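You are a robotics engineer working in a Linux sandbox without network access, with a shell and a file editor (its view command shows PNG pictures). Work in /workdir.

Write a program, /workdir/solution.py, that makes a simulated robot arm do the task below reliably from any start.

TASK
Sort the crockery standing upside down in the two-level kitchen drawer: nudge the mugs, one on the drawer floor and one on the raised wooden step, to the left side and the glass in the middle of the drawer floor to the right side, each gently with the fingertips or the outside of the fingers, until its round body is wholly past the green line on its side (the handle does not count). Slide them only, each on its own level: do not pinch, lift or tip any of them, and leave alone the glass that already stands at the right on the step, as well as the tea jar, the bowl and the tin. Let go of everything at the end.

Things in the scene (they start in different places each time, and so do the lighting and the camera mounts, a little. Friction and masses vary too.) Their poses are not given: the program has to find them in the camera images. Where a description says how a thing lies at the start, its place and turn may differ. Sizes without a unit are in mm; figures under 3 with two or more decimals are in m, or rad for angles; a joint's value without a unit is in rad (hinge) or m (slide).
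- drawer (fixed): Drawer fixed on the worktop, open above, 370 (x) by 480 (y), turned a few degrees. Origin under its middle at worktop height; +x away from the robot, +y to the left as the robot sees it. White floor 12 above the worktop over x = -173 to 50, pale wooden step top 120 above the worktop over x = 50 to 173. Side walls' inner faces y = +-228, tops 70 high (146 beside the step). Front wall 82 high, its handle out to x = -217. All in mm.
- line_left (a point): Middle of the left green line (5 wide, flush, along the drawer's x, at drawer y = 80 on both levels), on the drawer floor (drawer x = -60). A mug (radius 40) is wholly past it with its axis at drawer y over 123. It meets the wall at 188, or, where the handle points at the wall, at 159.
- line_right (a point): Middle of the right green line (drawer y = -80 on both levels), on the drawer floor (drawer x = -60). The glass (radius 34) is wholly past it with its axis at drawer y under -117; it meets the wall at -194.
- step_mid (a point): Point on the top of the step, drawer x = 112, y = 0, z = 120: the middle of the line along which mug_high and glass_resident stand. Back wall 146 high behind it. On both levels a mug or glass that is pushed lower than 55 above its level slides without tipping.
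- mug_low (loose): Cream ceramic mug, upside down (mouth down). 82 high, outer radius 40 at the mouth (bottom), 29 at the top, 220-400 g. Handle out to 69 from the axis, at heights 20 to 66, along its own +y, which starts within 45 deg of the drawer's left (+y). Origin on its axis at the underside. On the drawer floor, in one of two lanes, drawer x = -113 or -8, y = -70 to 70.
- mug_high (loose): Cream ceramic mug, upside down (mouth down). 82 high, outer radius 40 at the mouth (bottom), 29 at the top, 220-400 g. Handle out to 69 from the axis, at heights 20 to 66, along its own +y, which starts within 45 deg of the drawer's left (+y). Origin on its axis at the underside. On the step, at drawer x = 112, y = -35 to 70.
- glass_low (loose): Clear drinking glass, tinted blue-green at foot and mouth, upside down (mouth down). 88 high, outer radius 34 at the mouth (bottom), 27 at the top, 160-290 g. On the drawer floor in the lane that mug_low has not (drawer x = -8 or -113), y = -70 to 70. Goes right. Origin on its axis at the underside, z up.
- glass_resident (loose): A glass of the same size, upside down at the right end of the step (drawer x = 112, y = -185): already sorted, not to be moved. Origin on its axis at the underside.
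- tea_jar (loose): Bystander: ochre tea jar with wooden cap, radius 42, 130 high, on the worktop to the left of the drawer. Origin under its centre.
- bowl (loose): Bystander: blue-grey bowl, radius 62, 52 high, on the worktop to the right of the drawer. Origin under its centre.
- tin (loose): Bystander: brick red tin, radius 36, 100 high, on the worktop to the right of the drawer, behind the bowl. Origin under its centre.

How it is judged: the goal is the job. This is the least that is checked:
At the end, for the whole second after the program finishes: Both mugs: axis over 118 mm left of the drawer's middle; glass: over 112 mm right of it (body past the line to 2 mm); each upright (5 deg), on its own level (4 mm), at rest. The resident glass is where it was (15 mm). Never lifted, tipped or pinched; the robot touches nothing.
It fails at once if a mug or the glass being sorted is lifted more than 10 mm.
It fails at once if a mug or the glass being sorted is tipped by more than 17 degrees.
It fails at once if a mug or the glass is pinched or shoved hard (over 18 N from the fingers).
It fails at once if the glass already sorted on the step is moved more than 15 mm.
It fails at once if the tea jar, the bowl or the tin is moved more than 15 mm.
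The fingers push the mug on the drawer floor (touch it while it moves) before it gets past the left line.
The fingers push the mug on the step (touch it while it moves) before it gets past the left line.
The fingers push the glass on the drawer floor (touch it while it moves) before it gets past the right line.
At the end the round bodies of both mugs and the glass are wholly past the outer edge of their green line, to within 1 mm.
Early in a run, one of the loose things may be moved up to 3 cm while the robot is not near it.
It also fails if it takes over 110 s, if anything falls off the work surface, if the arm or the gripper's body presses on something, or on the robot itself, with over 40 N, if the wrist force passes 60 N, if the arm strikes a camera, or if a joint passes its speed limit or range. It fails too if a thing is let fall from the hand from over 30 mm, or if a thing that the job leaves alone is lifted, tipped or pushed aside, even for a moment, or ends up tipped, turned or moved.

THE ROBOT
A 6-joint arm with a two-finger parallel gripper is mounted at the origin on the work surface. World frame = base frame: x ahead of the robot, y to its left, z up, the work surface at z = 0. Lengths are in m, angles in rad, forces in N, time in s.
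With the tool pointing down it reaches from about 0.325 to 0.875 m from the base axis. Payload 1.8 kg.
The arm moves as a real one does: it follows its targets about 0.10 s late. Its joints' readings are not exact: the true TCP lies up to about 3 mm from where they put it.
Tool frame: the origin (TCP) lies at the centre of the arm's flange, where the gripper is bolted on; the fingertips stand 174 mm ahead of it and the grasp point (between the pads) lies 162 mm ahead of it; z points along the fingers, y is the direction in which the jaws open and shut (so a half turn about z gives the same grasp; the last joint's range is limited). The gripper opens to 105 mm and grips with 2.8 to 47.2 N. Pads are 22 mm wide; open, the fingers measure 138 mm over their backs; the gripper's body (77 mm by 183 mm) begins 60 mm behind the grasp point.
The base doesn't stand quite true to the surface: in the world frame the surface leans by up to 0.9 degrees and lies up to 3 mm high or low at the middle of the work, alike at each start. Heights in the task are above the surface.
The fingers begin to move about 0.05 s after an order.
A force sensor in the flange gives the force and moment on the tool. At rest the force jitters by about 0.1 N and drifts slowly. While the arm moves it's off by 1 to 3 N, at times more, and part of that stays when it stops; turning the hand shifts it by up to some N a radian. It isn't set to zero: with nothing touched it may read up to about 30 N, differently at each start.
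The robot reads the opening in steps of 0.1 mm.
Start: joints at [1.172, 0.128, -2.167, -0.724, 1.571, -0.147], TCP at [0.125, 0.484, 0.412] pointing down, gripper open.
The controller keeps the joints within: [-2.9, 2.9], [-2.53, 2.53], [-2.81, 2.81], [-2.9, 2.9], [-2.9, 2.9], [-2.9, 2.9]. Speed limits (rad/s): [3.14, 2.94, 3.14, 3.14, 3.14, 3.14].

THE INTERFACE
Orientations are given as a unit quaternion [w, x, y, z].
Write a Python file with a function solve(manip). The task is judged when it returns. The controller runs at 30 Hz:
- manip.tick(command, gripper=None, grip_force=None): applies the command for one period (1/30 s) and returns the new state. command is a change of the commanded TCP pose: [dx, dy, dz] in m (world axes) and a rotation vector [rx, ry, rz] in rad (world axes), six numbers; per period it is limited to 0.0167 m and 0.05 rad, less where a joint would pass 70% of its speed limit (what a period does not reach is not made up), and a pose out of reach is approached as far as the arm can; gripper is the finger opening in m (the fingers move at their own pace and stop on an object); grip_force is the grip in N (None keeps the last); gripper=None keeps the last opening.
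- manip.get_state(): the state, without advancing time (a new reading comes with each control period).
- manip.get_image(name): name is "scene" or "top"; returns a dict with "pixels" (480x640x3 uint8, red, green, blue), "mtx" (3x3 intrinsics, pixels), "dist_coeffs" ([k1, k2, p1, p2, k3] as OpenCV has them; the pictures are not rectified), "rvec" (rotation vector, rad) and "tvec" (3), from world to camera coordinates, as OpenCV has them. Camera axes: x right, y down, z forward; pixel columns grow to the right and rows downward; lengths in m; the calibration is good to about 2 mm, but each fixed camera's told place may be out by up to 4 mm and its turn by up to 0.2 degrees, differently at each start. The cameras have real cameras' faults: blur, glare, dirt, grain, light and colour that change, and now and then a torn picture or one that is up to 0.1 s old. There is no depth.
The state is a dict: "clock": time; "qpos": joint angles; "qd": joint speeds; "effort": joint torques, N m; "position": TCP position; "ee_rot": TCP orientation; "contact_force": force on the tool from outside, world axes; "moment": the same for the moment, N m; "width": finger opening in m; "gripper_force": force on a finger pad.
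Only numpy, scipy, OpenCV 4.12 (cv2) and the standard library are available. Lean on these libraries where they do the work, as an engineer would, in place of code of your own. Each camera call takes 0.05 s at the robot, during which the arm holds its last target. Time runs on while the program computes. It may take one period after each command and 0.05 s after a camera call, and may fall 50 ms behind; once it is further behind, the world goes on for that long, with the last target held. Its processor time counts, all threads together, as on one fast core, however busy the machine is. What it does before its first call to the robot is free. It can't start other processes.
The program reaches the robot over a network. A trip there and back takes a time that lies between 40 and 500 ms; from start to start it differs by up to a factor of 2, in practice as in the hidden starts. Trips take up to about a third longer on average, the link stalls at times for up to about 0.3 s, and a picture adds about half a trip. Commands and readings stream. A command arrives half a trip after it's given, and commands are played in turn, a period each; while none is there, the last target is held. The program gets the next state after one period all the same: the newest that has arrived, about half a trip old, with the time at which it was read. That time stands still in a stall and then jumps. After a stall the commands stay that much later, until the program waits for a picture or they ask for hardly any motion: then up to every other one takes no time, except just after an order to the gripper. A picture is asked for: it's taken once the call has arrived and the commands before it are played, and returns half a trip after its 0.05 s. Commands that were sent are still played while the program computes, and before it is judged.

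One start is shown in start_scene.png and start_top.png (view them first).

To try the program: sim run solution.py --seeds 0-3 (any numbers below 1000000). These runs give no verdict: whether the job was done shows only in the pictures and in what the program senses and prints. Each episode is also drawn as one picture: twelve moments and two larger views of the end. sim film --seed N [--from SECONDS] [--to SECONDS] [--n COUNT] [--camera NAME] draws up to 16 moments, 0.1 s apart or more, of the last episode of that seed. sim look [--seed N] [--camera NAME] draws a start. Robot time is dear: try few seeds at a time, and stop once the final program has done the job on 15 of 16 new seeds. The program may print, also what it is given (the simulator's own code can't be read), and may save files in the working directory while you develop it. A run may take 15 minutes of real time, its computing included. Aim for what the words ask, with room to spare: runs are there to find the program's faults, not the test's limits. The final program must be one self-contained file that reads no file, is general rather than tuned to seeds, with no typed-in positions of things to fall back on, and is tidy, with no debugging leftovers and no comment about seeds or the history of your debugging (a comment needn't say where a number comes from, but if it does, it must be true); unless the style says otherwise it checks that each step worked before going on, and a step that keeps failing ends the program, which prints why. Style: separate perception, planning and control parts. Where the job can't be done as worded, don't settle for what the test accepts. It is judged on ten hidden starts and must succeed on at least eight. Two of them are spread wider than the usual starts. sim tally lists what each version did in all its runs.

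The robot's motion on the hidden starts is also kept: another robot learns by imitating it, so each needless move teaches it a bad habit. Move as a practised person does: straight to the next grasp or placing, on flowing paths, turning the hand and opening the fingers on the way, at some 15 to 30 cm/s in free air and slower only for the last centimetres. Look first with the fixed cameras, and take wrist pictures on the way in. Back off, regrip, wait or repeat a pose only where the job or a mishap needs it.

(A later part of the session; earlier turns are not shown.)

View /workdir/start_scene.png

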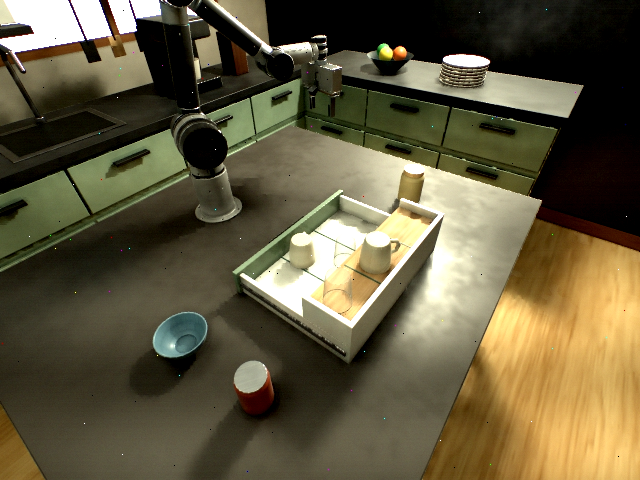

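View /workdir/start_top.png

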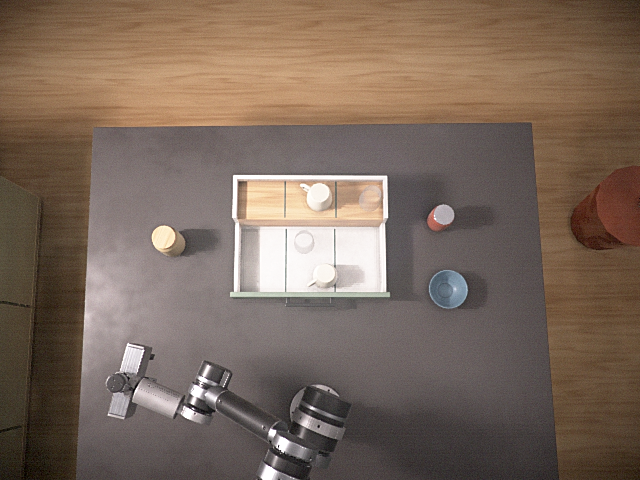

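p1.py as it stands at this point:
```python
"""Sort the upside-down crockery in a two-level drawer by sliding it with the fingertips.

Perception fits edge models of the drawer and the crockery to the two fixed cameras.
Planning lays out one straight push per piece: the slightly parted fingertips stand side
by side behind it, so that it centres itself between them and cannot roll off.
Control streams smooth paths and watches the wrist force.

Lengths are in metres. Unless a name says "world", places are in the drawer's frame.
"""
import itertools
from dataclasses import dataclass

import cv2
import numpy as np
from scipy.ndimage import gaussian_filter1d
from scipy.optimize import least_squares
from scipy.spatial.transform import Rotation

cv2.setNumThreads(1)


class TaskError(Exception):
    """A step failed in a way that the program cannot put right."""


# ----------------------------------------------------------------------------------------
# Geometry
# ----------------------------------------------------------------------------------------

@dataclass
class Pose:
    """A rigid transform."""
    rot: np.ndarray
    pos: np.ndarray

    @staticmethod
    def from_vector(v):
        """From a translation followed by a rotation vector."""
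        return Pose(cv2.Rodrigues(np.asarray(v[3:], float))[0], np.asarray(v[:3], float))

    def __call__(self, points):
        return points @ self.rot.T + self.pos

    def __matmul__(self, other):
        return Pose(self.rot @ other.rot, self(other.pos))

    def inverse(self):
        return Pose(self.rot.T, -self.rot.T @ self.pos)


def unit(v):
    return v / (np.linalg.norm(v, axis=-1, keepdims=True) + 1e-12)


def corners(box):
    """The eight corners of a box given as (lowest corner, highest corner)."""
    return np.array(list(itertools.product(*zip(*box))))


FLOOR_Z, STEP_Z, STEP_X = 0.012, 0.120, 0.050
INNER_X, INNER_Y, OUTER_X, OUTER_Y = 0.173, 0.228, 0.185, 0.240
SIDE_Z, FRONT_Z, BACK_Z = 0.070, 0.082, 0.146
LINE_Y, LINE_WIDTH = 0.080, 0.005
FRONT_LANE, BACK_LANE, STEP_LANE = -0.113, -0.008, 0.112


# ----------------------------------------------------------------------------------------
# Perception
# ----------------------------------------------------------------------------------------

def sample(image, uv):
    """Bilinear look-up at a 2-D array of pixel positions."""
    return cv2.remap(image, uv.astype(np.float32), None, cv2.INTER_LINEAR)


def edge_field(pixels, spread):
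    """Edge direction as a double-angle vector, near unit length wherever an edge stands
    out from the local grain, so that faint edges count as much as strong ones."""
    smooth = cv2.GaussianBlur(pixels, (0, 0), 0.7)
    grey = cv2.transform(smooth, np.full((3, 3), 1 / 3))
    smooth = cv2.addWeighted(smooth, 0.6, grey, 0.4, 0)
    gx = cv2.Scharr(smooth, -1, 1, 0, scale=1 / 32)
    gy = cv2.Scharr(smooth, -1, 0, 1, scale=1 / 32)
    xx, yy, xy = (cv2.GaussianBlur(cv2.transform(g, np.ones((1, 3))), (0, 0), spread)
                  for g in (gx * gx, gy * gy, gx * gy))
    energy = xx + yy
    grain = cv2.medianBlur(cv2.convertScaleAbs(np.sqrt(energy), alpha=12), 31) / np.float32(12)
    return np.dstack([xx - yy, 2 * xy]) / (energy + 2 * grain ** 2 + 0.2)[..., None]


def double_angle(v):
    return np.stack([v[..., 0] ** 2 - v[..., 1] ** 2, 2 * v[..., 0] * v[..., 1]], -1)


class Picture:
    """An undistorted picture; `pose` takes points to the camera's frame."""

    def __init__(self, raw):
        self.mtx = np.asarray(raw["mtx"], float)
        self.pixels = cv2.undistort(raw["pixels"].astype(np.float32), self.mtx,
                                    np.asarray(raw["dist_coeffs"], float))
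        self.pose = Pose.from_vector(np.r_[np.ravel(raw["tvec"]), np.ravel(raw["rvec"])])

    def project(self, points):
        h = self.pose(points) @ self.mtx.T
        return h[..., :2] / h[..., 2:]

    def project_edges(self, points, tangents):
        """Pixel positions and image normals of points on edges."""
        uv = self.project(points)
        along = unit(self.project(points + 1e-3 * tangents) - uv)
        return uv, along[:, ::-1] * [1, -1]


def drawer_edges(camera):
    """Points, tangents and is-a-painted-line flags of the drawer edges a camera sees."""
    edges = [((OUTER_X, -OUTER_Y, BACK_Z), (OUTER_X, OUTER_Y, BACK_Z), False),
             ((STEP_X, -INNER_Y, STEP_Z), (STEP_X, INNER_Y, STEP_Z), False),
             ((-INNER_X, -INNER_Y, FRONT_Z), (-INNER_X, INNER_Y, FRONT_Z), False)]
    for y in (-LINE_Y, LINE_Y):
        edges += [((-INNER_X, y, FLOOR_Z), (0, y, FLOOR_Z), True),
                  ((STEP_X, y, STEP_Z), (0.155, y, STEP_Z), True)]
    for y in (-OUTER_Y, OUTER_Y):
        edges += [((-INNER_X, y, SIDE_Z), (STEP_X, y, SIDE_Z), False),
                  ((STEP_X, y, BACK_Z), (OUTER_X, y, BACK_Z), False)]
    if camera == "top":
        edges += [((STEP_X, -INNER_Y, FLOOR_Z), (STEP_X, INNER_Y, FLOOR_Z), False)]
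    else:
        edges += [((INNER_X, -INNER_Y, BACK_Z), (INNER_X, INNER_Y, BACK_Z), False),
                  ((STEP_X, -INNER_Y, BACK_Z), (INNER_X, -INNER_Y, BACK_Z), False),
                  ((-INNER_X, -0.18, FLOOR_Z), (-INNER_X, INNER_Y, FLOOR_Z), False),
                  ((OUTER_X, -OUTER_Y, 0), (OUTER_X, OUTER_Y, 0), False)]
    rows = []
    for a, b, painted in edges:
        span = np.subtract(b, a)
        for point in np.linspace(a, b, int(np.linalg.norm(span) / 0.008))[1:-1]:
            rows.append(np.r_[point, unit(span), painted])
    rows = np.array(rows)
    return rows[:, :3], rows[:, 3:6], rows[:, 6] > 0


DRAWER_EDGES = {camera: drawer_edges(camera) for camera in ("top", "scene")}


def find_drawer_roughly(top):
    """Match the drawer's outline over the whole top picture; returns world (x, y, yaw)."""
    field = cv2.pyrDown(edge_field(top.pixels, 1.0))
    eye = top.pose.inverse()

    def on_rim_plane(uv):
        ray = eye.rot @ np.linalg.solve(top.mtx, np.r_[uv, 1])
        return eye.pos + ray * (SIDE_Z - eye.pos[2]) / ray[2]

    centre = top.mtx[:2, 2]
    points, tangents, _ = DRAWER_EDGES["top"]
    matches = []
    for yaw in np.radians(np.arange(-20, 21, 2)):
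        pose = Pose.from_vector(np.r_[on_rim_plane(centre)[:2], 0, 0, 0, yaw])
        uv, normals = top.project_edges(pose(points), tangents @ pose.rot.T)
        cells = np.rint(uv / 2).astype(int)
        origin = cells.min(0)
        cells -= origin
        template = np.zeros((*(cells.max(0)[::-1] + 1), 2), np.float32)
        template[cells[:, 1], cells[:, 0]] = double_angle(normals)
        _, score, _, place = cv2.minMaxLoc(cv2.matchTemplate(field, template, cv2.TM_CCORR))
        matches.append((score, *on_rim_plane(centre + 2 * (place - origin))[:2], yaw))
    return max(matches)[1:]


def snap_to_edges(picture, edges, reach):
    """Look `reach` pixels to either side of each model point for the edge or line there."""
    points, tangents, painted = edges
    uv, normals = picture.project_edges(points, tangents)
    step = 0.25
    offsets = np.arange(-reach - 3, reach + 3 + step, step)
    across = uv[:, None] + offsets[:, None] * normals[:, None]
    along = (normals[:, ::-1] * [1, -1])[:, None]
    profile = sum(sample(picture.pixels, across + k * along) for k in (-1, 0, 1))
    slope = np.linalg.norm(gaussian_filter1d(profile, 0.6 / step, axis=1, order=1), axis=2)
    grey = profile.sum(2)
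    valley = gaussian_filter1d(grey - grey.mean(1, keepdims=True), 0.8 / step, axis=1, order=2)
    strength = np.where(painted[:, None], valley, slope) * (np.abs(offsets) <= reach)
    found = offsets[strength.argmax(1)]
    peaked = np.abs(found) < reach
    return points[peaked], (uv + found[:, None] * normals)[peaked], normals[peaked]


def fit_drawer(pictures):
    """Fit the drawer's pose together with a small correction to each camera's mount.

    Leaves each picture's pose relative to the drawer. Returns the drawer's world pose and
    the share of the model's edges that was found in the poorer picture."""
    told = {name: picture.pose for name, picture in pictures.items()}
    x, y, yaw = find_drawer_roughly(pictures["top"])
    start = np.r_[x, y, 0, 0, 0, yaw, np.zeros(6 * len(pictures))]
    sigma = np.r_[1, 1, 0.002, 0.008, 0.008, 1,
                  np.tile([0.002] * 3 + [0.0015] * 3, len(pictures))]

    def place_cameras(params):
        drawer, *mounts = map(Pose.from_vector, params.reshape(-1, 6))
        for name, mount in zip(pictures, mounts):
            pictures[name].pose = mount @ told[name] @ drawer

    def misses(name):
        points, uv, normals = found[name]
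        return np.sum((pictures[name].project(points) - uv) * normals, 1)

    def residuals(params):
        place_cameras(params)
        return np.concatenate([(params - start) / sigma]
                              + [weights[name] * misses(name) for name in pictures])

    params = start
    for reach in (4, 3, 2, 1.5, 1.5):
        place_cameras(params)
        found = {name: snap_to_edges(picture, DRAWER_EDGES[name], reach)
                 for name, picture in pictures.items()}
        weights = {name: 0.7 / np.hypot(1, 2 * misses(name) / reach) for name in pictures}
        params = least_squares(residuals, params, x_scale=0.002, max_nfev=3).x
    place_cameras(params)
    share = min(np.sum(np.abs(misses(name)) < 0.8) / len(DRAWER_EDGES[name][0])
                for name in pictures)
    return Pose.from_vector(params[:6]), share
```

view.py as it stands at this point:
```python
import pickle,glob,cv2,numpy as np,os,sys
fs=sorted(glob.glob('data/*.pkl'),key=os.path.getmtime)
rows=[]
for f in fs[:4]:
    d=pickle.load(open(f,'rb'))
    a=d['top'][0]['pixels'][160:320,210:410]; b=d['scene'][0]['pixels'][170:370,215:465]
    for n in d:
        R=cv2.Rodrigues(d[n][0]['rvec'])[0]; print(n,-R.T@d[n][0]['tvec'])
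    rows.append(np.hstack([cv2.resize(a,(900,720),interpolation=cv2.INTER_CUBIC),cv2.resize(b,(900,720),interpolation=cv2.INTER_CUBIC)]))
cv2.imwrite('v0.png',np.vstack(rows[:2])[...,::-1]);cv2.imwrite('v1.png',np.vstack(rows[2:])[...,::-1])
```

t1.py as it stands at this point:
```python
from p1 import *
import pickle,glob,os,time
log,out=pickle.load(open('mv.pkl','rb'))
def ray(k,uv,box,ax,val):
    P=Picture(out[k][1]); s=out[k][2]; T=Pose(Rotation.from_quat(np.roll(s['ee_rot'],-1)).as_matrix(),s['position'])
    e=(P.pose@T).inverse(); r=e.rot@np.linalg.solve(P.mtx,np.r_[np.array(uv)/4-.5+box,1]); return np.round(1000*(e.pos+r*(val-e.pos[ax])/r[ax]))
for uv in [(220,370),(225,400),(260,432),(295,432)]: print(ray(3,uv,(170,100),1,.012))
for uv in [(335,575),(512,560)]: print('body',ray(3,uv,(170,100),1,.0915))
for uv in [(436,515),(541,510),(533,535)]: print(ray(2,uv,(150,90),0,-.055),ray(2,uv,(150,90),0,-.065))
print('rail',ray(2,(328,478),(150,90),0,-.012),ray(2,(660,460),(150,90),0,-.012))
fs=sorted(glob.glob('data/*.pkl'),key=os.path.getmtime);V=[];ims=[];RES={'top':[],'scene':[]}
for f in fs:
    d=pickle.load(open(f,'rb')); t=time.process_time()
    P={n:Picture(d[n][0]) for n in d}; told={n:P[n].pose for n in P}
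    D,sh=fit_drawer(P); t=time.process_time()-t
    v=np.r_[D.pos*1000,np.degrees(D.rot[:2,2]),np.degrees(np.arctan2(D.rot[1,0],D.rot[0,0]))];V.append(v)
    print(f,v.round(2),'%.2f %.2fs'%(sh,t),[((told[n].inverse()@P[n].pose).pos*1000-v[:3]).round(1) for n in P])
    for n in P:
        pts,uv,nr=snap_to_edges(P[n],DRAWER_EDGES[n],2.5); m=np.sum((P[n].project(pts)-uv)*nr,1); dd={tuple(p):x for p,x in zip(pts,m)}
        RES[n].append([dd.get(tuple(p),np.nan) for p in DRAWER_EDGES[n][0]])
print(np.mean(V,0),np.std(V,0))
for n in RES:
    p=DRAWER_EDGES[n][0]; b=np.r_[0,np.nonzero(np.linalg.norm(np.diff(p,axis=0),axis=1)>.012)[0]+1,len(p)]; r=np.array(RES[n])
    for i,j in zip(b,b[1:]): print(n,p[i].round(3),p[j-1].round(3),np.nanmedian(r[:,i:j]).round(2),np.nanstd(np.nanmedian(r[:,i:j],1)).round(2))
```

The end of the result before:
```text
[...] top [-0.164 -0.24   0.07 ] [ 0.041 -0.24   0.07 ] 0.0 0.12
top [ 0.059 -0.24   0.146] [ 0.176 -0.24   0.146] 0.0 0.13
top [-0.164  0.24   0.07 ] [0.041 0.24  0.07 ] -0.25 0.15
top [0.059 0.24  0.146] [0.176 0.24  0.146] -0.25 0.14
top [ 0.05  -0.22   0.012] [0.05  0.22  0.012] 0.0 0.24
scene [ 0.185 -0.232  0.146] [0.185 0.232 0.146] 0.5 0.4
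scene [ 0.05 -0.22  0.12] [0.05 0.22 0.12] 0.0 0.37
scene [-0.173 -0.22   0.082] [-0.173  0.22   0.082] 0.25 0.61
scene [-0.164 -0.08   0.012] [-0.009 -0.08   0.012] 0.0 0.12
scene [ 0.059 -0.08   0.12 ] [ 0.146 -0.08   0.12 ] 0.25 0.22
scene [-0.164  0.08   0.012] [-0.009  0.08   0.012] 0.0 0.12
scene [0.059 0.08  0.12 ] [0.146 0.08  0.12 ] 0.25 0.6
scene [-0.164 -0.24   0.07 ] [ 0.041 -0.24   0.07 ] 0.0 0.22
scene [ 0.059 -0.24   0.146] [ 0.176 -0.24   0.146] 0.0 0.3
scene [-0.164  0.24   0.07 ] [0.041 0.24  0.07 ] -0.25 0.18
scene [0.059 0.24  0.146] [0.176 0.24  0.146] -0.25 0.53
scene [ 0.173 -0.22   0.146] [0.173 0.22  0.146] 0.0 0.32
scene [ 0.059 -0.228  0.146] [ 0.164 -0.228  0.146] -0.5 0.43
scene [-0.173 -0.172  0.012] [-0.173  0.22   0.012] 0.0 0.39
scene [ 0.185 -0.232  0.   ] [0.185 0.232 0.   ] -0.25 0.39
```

```bash
cd /workdir; cat > t2.py <<'E'
from p1 import *
import pickle,sys
ims=[]
for f in sys.argv[1:]:
    d=pickle.load(open('data/%s.pkl'%f,'rb'))
    P={n:Picture(d[n][0]) for n in d}; D,sh=fit_drawer(P)
    for n,p in P.items():
        c=(p.project(np.array([0,0,.05]))-[112,100]).astype(int)
        a=cv2.resize(p.pixels[c[1]:c[1]+210,c[0]:c[0]+230],None,fx=2.2,fy=2.2,interpolation=cv2.INTER_CUBIC).clip(0,255).astype(np.uint8)
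        for u in (p.project(DRAWER_EDGES[n][0])-c+.5)*2.2: cv2.circle(a,tuple(map(int,u)),1,(255,0,0),-1)
        ims.append(a)
cv2.imwrite('v0.png',np.vstack([np.hstack(ims[0::2]),np.hstack(ims[1::2])])[...,::-1])
E
python3 t2.py 0.028350 0.007971 0.032059 0.003090
```

View /workdir/v0.png

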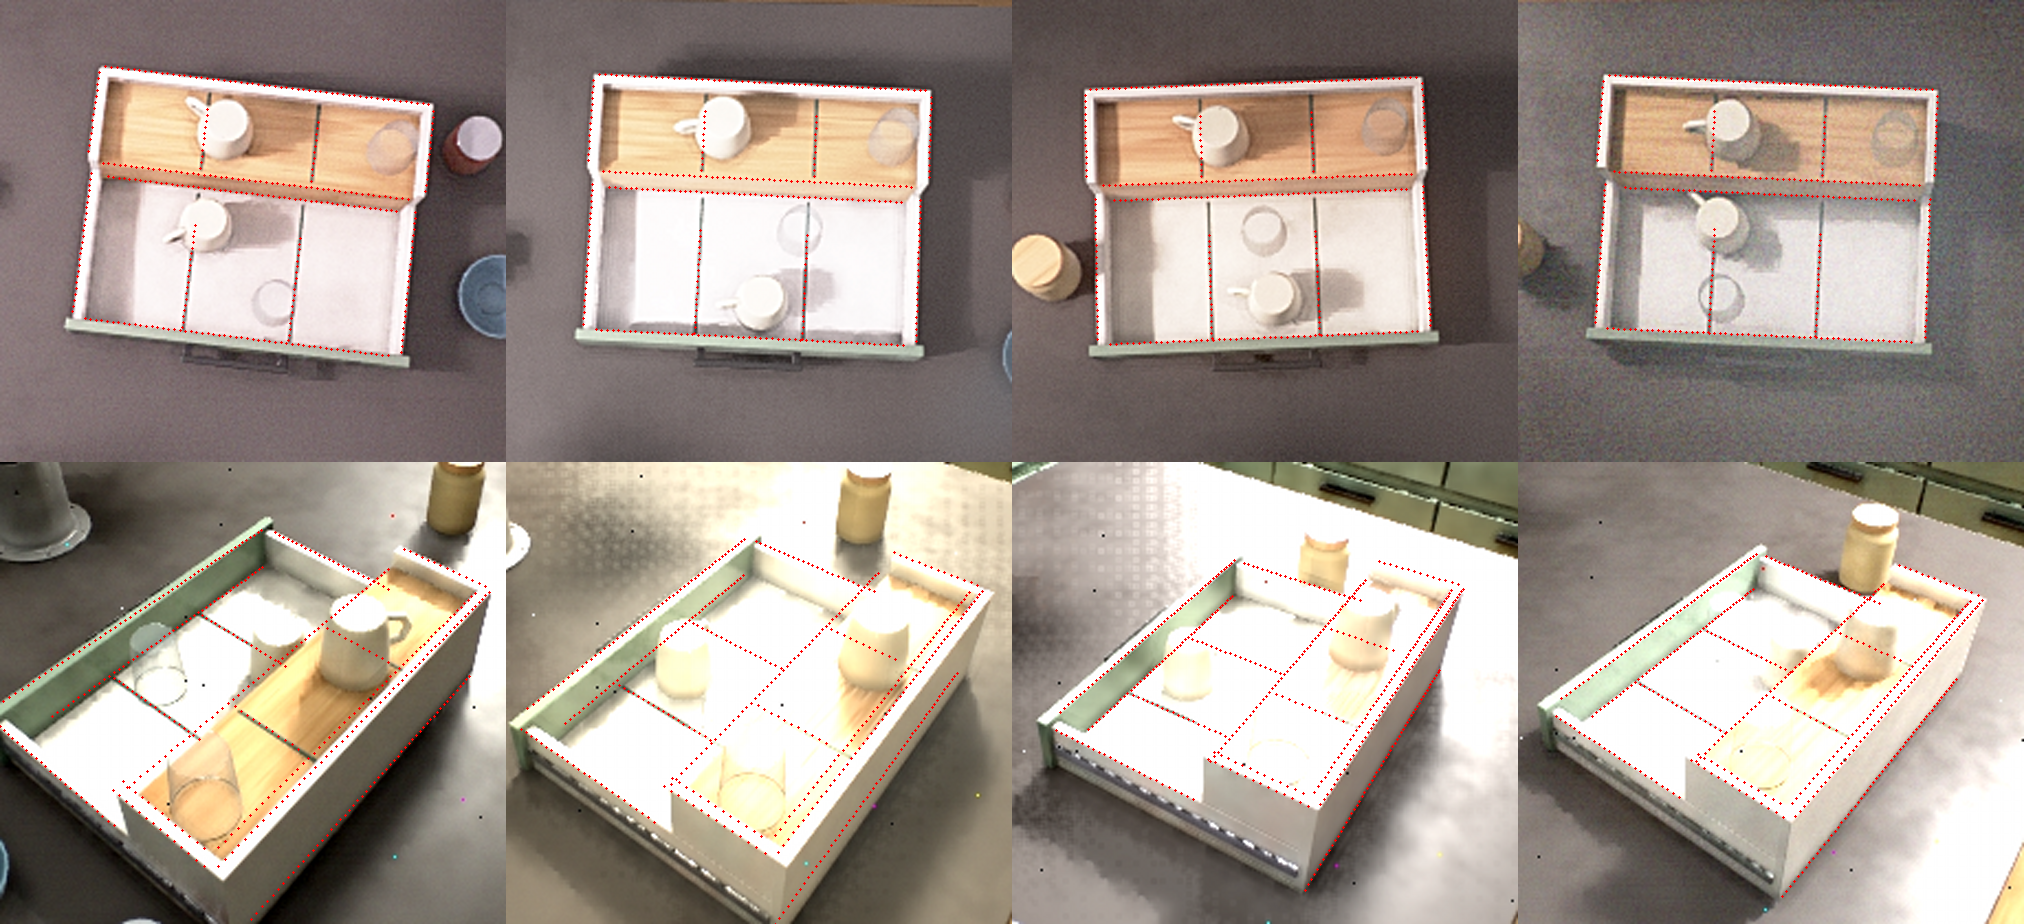

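```bash
cd /workdir; python3 - <<'E'
s=open('p1.py').read()
a=s.index('def snap_to_edges'); 
s=s[:a]+'''def grid(xs, ys):
    return np.stack(np.meshgrid(xs, ys), -1).reshape(-1, 2)


def edge_support(field, uv, normals):
    """How well the edges at pixels `uv` (candidates x points) run across `normals`."""
    return np.einsum("cpk,pk->cp", sample(field, uv), double_angle(normals).astype(np.float32))


def snap_to_edges(picture, edges, slide, reach):
    """Slide the whole outline up to `slide` pixels onto the picture's edges, then look
    `reach` pixels to either side of each of its points for the edge or line there."""
    points, tangents, painted = edges
    uv, normals = picture.project_edges(points, tangents)
    shifted = uv + grid(*[np.arange(-slide, slide + 0.1, 0.5)] * 2)[:, None]
    uv = shifted[edge_support(picture.field, shifted, normals).sum(1).argmax()]
'''+s[s.index('    step = 0.25'):]
s=s.replace('for reach in (4, 3, 2, 1.5, 1.5):','for slide, reach in ((7, 2.5), (5, 2), (3, 1.5), (0, 1.5)):').replace('DRAWER_EDGES[name], reach)','DRAWER_EDGES[name], slide, reach)')
s=s.replace('def edge_field(pixels, spread)','def edge_field(pixels)').replace('(0, 0), spread)','(0, 0), 0.6)').replace('edge_field(top.pixels, 1.0)','top.field')
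s=s.replace('''        self.pose = Pose.from_vector(np.r_[np.ravel''','''        self.field = edge_field(self.pixels)
        self.pose = Pose.from_vector(np.r_[np.ravel''').replace('0.002, 0.008, 0.008','0.002, 0.01, 0.01')
s=s.replace('''FRONT_LANE, BACK_LANE, STEP_LANE = -0.113, -0.008, 0.112
''','''FRONT_LANE, BACK_LANE, STEP_LANE = -0.113, -0.008, 0.112
STEP_BOX = ((STEP_X, -OUTER_Y, 0), (OUTER_X, OUTER_Y, STEP_Z))
RIGHT_WALLS = (((-OUTER_X, -OUTER_Y, 0), (STEP_X, -INNER_Y, SIDE_Z)),
               ((STEP_X, -OUTER_Y, 0), (OUTER_X, -INNER_Y, BACK_Z)))


@dataclass(frozen=True)
class Kind:
    """The shape of a kind of crockery, upside down, and the side it belongs on."""
    name: str
    base_radius: float
    top_radius: float
    height: float
    handle: tuple       # the handle's centre line as (distance from the axis, height)
    side: int           # +1 left, -1 right

    def radius(self, height):
        return np.interp(height, [0, self.height], [self.base_radius, self.top_radius])


MUG = Kind("mug", 0.040, 0.029, 0.082,
           ((0.040, 0.023), (0.056, 0.026), (0.065, 0.043), (0.056, 0.060), (0.036, 0.063)), 1)
GLASS = Kind("glass", 0.034, 0.027, 0.088, (), -1)


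@dataclass(eq=False)
class Piece:
    """A mug or glass standing in the drawer."""
    kind: Kind
    level: float
    xy: np.ndarray

    def __str__(self):
        return f"{self.kind.name} on the {'step' if self.level == STEP_Z else 'floor'}"

    def points(self, radius, angle, height):
        """Points given in cylinder coordinates about the piece's axis."""
        radius, angle, height = np.broadcast_arrays(radius, angle, height)
        local = np.stack([radius * np.cos(angle), radius * np.sin(angle), height], -1)
        return local.reshape(-1, 3) + np.r_[self.xy, self.level]

    def body(self):
        heights = np.linspace(0, self.kind.height, 7)[:, None]
        return self.points(self.kind.radius(heights), np.arange(24) * np.pi / 12, heights)

    def margin(self):
        """How far the round body is past the outer edge of its line."""
        return self.kind.side * self.xy[1] - self.kind.base_radius - LINE_Y - LINE_WIDTH / 2
''')
s+='''

def outline(piece, eye):
    """Points and tangents, about 4 mm apart, of the edges a piece shows to an eye."""
    kind = piece.kind
    view = eye - np.r_[piece.xy, piece.level]
    bearing = np.arctan2(view[1], view[0])
    taper = (kind.base_radius - kind.top_radius) / kind.height
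    horizon = (kind.base_radius - taper * view[2]) / np.hypot(*view[:2])
    points, tangents = [], []
    for radius, height in ((kind.top_radius, kind.height), (kind.base_radius, 0)):
        angles = np.arange(0, 2 * np.pi, 0.004 / radius)
        if kind is MUG and height == 0:
            angles = angles[np.cos(angles - bearing) > horizon]
        points.append(piece.points(radius, angles, height))
        tangents.append(np.c_[-np.sin(angles), np.cos(angles), 0 * angles])
    if view[2] < 2 * np.hypot(*view[:2]):
        heights = np.arange(0.004, kind.height, 0.004)
        for sign in (-1, 1):
            flank = piece.points(kind.radius(heights), bearing + sign * np.arccos(horizon), heights)
            points.append(flank)
            tangents.append(unit(np.gradient(flank, axis=0)))
    return np.vstack(points), np.vstack(tangents)


def outline_scores(pictures, piece, shifts):
    """Edge support for the piece, summed over the pictures, at each shift of its place."""
    total = 0
    for picture in pictures:
        points, tangents = outline(piece, picture.pose.inverse().pos)
        _, normals = picture.project_edges(points, tangents)
        uv = picture.project(points + np.pad(shifts, ((0, 0), (0, 1)))[:, None])
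        total = total + edge_support(picture.field, uv, normals).sum(1)
    return total / 100


def locate(pictures, guess, reach):
    """Best place within `reach` (x, y) of a guess, its score and its lead over any other."""
    shifts = grid(*(np.arange(-r, r + 1e-6, 0.0025) for r in reach))
    coarse = outline_scores(pictures, guess, shifts)
    best = shifts[coarse.argmax()]
    rival = coarse[np.linalg.norm(shifts - best, axis=1) > 0.015].max()
    piece = Piece(guess.kind, guess.level, guess.xy + best)
    shifts = grid(*[np.linspace(-0.004, 0.004, 17)] * 2)
    fine = outline_scores(pictures, piece, shifts)
    return piece.xy + shifts[fine.argmax()], fine.max(), fine.max() - rival
'''
s=s.replace('''        return uv, along[:, ::-1] * [1, -1]
''','''        return uv, along[:, ::-1] * [1, -1]

    def without(self, solids):
        """A copy with no edges where these convex solids (point sets) cover the view."""
        covered = copy.copy(self)
        covered.field = self.field.copy()
        for solid in solids:
            hull = cv2.convexHull(np.rint(self.project(solid)).astype(np.int32))
            cv2.fillConvexPoly(covered.field, hull, 0)
            cv2.polylines(covered.field, [hull], True, 0, 3)
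        return covered
''').replace('import itertools','import copy\nimport itertools')
open('p1.py','w').write(s)
E
cat > t3.py <<'E'
from p1 import *
import pickle,glob,os,time
np.set_printoptions(suppress=True,linewidth=200)
fs=sorted(glob.glob('data/*.pkl'),key=os.path.getmtime);ims=[];ALL=[]
for f in fs:
    d=pickle.load(open(f,'rb')); t=time.process_time()
    P={n:Picture(d[n][0]) for n in d}
    D,sh=fit_drawer(P)
    hi=Piece(MUG,STEP_Z,np.array([STEP_LANE,.0175])); r=locate(P.values(),hi,(.035,.1)); hi.xy=r[0]
    Q=[p.without([corners(b) for b in (STEP_BOX,*RIGHT_WALLS)]+[hi.body()]) for p in P.values()]
    R={(k.name,l):locate(Q,Piece(k,FLOOR_Z,np.array([l,0])),(.03,.115)) for k in (MUG,GLASS) for l in (FRONT_LANE,BACK_LANE)}
    H=sorted([(R['mug',a],R['glass',b]) for a,b in ((FRONT_LANE,BACK_LANE),(BACK_LANE,FRONT_LANE))],key=lambda h:-h[0][1]-h[1][1])
    t=time.process_time()-t
    print(f[5:13],'z%5.1f'%(D.pos[2]*1e3),'%5.2f %5.2f'%tuple(np.degrees(D.rot[:2,2])),'%.2f %.2fs'%(sh,t),*['| %6.1f %6.1f %.2f %.2f'%(*(x[0]*1e3),x[1],x[2]) for x in (r,*H[0])],'alt %.2f %.2f'%(H[1][0][1],H[1][1][1]))
    pcs=[hi,Piece(MUG,FLOOR_Z,H[0][0][0]),Piece(GLASS,FLOOR_Z,H[0][1][0])]; ALL.append((P,Q,pcs))
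    row=[]
    for p in P.values():
      for pc in pcs:
        c=(p.project(np.r_[pc.xy,pc.level+.04])-27).astype(int)
        a=cv2.resize(p.pixels[c[1]:c[1]+54,c[0]:c[0]+54],None,fx=3,fy=3,interpolation=cv2.INTER_CUBIC).clip(0,255); a=(255*(a/255)**2).astype(np.uint8)
        for u in (p.project(outline(pc,p.pose.inverse().pos)[0][::2])-c+.5)*3: cv2.circle(a,tuple(map(int,u)),0,(255,0,0),-1)
        row.append(a)
    ims.append(np.hstack(row))
cv2.imwrite('v0.png',np.hstack([np.vstack(ims[6:12]),np.vstack(ims[12:18])])[...,::-1])
# radius profile from the scene flanks, rim radii from the top view
for j in (0,2):
  for h in (.005,.02,.035,.05,.065,.075):
    rs=np.arange(.022,.048,.0005); acc=0
    for P,Q,pcs in ALL:
        p=P['scene'];pc=pcs[j]; v=p.pose.inverse().pos[:2]-pc.xy
        for sg in (-1,1):
            g=sample(p.pixels,p.project(pc.points(rs,np.arctan2(v[1],v[0])+sg*1.62,h))[None])[0]; g=np.linalg.norm(np.gradient(g,axis=0),axis=1); acc=acc+g/(g.max()+1)
    print(j,h,rs[gaussian_filter1d(acc,1.5).argmax()].round(4),end='; ')
  print()
E
export OMP_NUM_THREADS=1 OPENBLAS_NUM_THREADS=1; python3 t3.py
```

View /workdir/v0.png

```text
0.020911 z -0.6  0.46 -0.03 0.90 0.30s |  113.0   11.0 1.14 0.60 |  -10.5   22.5 0.73 0.40 | -111.5   32.0 0.88 0.38 alt 0.80 0.55
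0.009825 z  0.7  0.79 -0.08 0.72 0.31s |  109.5   41.5 0.98 0.48 |   -7.5   60.0 0.73 0.51 | -109.0   54.0 0.65 0.15 alt 0.60 0.64
0.001139 z -1.2  0.58  0.19 0.84 0.30s |  113.0   42.0 1.15 0.53 |   -8.0  -53.0 0.73 0.30 | -114.5  -10.5 0.75 0.29 alt 0.61 0.49
0.012416 z -0.6  0.57  0.09 0.84 0.30s |  114.5   -3.0 1.13 0.79 |   -6.0  -68.0 0.99 0.66 | -115.5  -10.0 0.75 0.24 alt 0.50 0.80
0.023402 z -0.6  0.63  0.11 0.83 0.30s |  116.0   51.0 1.14 0.65 | -109.5   18.0 1.39 0.88 |   -6.0  -49.5 0.63 0.21 alt 0.47 0.94
0.003016 z -1.1  0.55  0.03 0.89 0.31s |  115.5   60.0 0.90 0.51 | -116.0  -17.0 0.93 0.53 |  -42.0  -44.5 0.35 0.10 alt 0.26 0.69
0.003623 z -1.4  0.82  0.20 0.90 0.32s |  112.0   19.0 1.12 0.44 |   -7.5   -3.5 0.75 0.34 | -113.0   50.5 1.00 0.50 alt 0.66 0.67
0.001790 z -0.8  0.76 -0.02 0.93 0.31s |  115.5   68.0 1.05 0.56 |   -6.0    6.0 0.72 0.36 | -111.5  -17.5 1.07 0.54 alt 0.72 0.51
0.032059 z -3.0  0.82  0.11 0.61 0.31s |  110.5   50.5 1.17 0.61 | -111.0  -16.5 1.06 0.57 |  -11.0   -2.5 0.67 0.38 alt 0.49 0.80
0.011886 z -0.4  0.73  0.14 0.90 0.31s |  111.0  -20.5 1.06 0.53 | -115.5   58.0 0.89 0.37 |   -6.0   17.0 0.64 0.38 alt 0.45 0.84
0.006188 z  0.4  0.47 -0.20 0.82 0.31s |  114.0   68.5 0.94 0.56 | -111.5   57.5 0.64 0.27 |  -33.0   53.0 0.39 0.04 alt 0.30 0.68
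0.028350 z -0.7  0.57  0.03 0.92 0.31s |  115.0   51.0 1.12 0.68 |   -9.0   64.5 0.67 0.33 | -112.5  -48.5 1.22 0.64 alt 0.95 0.57
0.012910 z -0.7  0.22  0.06 0.51 0.30s |  119.5    8.5 0.86 0.38 |   -0.5   51.0 0.62 0.34 | -113.5  -38.0 0.59 0.10 alt 0.52 0.48
0.003090 z -1.9  0.56 -0.18 0.67 0.30s |  111.5   51.5 0.94 0.52 |   -6.5   69.0 0.63 0.32 | -116.0   61.5 0.56 0.13 alt 0.44 0.48
0.005506 z -1.3  0.73 -0.04 0.94 0.30s |  117.0  -32.5 1.07 0.63 | -113.0  -49.0 1.02 0.57 |   -9.5   66.5 0.57 0.25 alt 0.35 0.73
0.022035 z -0.4  0.56 -0.12 0.91 0.31s |  114.0    7.5 1.13 0.69 | -113.0    6.5 0.95 0.55 |  -10.5    9.0 0.49 0.12 alt 0.36 0.82
0.000823 z -1.3  0.63  0.04 0.89 0.31s |  116.0   64.0 0.98 0.50 | -110.0    9.0 0.84 0.34 |   -8.5  -51.5 0.42 0.13 alt 0.29 0.78
0.014867 z -2.3  0.78  0.05 0.94 0.31s |  114.5   66.0 1.05 0.67 |  -10.0   43.0 0.89 0.62 | -113.0  -67.0 0.76 0.32 alt 0.42 0.67
0.007971 z -1.3  0.59 -0.10 0.77 0.32s |  115.5   51.5 1.04 0.52 | -114.0  -17.5 1.16 0.56 |  -11.0  -50.5 0.40 0.00 alt 0.37 0.93
0.013193 z -1.5  0.74  0.04 0.89 0.30s |  113.0   40.0 1.15 0.69 | -114.5   29.0 1.12 0.53 |   -9.5   54.0 0.51 0.14 alt 0.45 0.96
0.024506 z -0.7  0.63  0.24 0.90 0.30s |  109.5  -29.0 1.10 0.60 | -113.0  -60.0 1.20 0.79 |   -8.0   -7.0 0.87 0.43 alt 0.69 0.97
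0.006226 z  0.0  0.74 -0.05 0.87 0.30s |  110.0   54.0 1.24 0.57 | -114.0   67.0 0.95 0.53 |   -5.5   25.0 0.85 0.42 alt 0.62 0.78
0.017108 z -0.8  0.62  0.12 0.87 0.31s |  113.0   -4.0 1.14 0.68 |   -7.5   -5.0 0.89 0.54 | -111.5   49.0 1.11 0.63 alt 0.85 0.69
0.013005 z -1.0  0.74  0.04 0.85 0.30s |  111.0  -13.5 1.03 0.52 | -113.0   67.0 1.25 0.79 |   -8.0    9.0 0.50 0.03 alt 0.38 0.89
0 0.005 0.039; 0 0.02 0.038; 0 0.035 0.0365; 0 0.05 0.035; 0 0.065 0.024; 0 0.075 0.029; 
2 0.005 0.0335; 2 0.02 0.03; 2 0.035 0.031; 2 0.05 0.031; 2 0.065 0.029; 2 0.075 0.0285;
```

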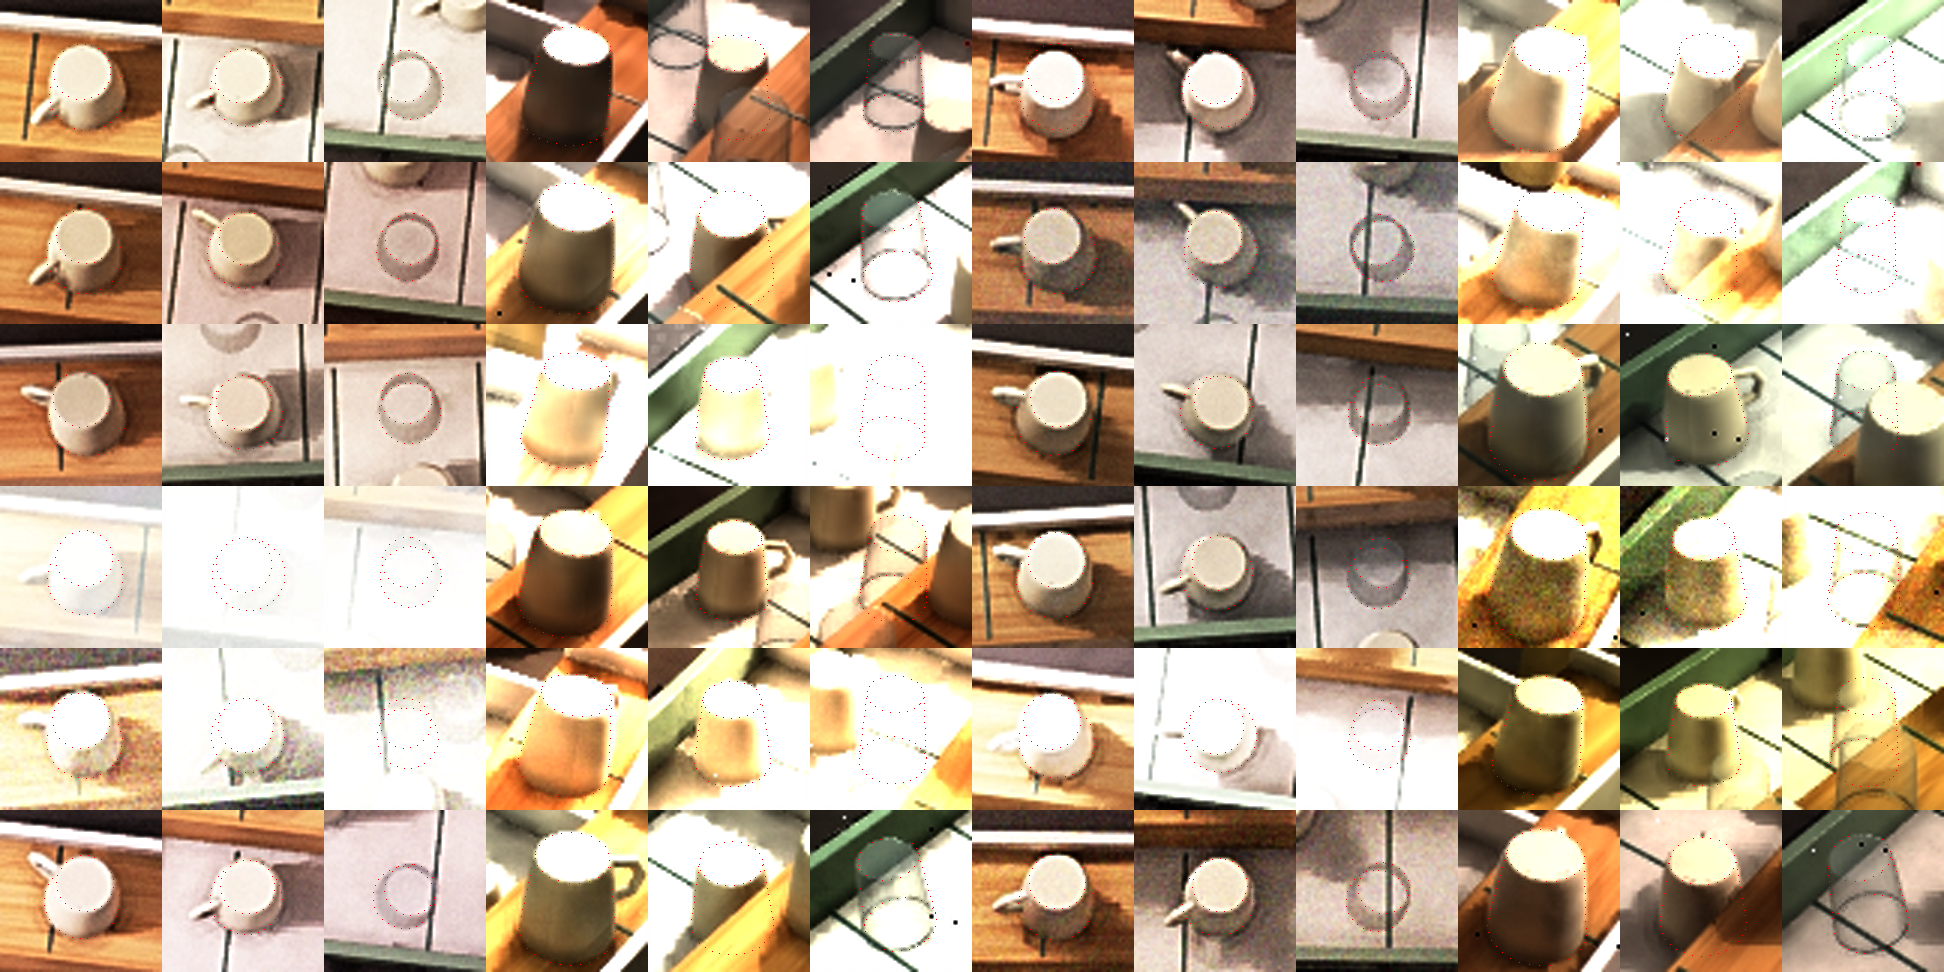

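```bash
cd /workdir; python3 - <<'E'
s=open('p1.py').read()
s=s.replace('''    for slide, reach in ((7, 2.5), (5, 2), (3, 1.5), (0, 1.5)):
        place_cameras(params)
        found = {name: snap_to_edges(picture, DRAWER_EDGES[name], slide, reach)
                 for name, picture in pictures.items()}
        weights = {name: 0.7 / np.hypot(1, 2 * misses(name) / reach) for name in pictures}
''','''    for reach, slides in ((4, {"top": 0}), (3, {"top": 0}), (2, {"top": 0, "scene": 5}),
                          (1.5, {"top": 0, "scene": 3}), (1.5, {"top": 0, "scene": 0})):
        place_cameras(params)
        found = {name: snap_to_edges(pictures[name], DRAWER_EDGES[name], slide, reach)
                 for name, slide in slides.items()}
        weights = {name: 0.7 / np.hypot(1, 2 * misses(name) / reach) for name in found}
''').replace('misses(name) for name in pictures])','misses(name) for name in found])')
s=s.replace('''FLOOR_Z), (STEP_X, INNER_Y, FLOOR_Z), False)]
''','''FLOOR_Z), (STEP_X, INNER_Y, FLOOR_Z), False),
                  ((INNER_X, -INNER_Y, STEP_Z), (INNER_X, INNER_Y, STEP_Z), False)]
''')
open('p1.py','w').write(s)
t=open('t3.py').read(); t=t[:t.index('# radius')]+'''
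pickle.dump(ALL,open('all.pkl','wb'))
T=[];M={0:[],1:[]}
for P,Q,pcs in ALL:
    p=P['top'];g=pcs[2]; u=np.arange(-.06,.06,.00075)[::-1]; X,Y=np.meshgrid(u,u,indexing='ij')
    a=sample(p.pixels,p.project(np.dstack([X+g.xy[0],Y+g.xy[1],0*X+FLOOR_Z]))); a=(a-np.median(a,(0,1)))/a.std(); M[g.xy[0]>-.06].append(a); T.append((a*45+140).clip(0,255))
T+=[(np.median(M[k],0)*70+140).clip(0,255) for k in M]; T+=[T[0]*0]
cv2.imwrite('v1.png',np.vstack([np.hstack(T[i:i+9]) for i in (0,9,18)])[...,::-1].astype(np.uint8))
'''
open('t3.py','w').write(t)
E
export OMP_NUM_THREADS=1 OPENBLAS_NUM_THREADS=1; python3 t3.py | cut -c1-62
```

View /workdir/v1.png

```text
0.020911 z -0.5  0.45 -0.03 0.85 0.28s |  113.5   10.5 1.14 0.
0.009825 z  0.8  0.84 -0.06 0.69 0.28s |  109.0   42.0 0.98 0.
0.001139 z -1.2  0.58  0.16 0.83 0.28s |  113.0   42.0 1.15 0.
0.012416 z -0.5  0.56  0.11 0.84 0.27s |  114.5   -3.0 1.13 0.
0.023402 z -0.5  0.64  0.11 0.81 0.26s |  116.0   51.0 1.14 0.
0.003016 z -1.1  0.51  0.03 0.80 0.26s |  115.5   60.0 0.90 0.
0.003623 z -1.3  0.79  0.16 0.88 0.27s |  111.5   19.0 1.12 0.
0.001790 z -0.8  0.76 -0.01 0.84 0.26s |  115.5   68.0 1.05 0.
0.032059 z -3.1  0.80  0.10 0.62 0.26s |  110.5   50.5 1.17 0.
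0.011886 z -0.3  0.73  0.14 0.83 0.25s |  111.0  -20.5 1.06 0.
0.006188 z  0.8  0.38 -0.15 0.77 0.26s |  113.5   68.5 0.93 0.
0.028350 z -0.7  0.56  0.02 0.85 0.29s |  115.0   51.0 1.12 0.
0.012910 z  0.1  0.52  0.40 0.56 0.29s |  118.5    8.5 0.89 0.
0.003090 z -1.3  0.57 -0.02 0.65 0.30s |  111.0   51.0 0.93 0.
0.005506 z -1.3  0.73 -0.04 0.82 0.31s |  117.0  -32.5 1.07 0.
0.022035 z -0.4  0.56 -0.12 0.83 0.29s |  114.0    7.5 1.13 0.
0.000823 z -1.2  0.64  0.02 0.86 0.30s |  116.0   64.0 0.98 0.
0.014867 z -2.2  0.78  0.05 0.83 0.30s |  114.5   66.0 1.05 0.
0.007971 z -1.3  0.58 -0.07 0.78 0.29s |  115.5   51.5 1.04 0.
0.013193 z -1.3  0.73  0.07 0.84 0.28s |  113.0   39.5 1.15 0.
0.024506 z -0.4  0.64  0.23 0.85 0.27s |  109.0  -28.5 1.10 0.
0.006226 z  0.1  0.73 -0.06 0.84 0.27s |  110.0   54.0 1.24 0.
0.017108 z -0.8  0.61  0.15 0.78 0.27s |  112.5   -3.5 1.14 0.
0.013005 z -0.9  0.73  0.05 0.84 0.26s |  111.0  -13.5 1.03 0.
```

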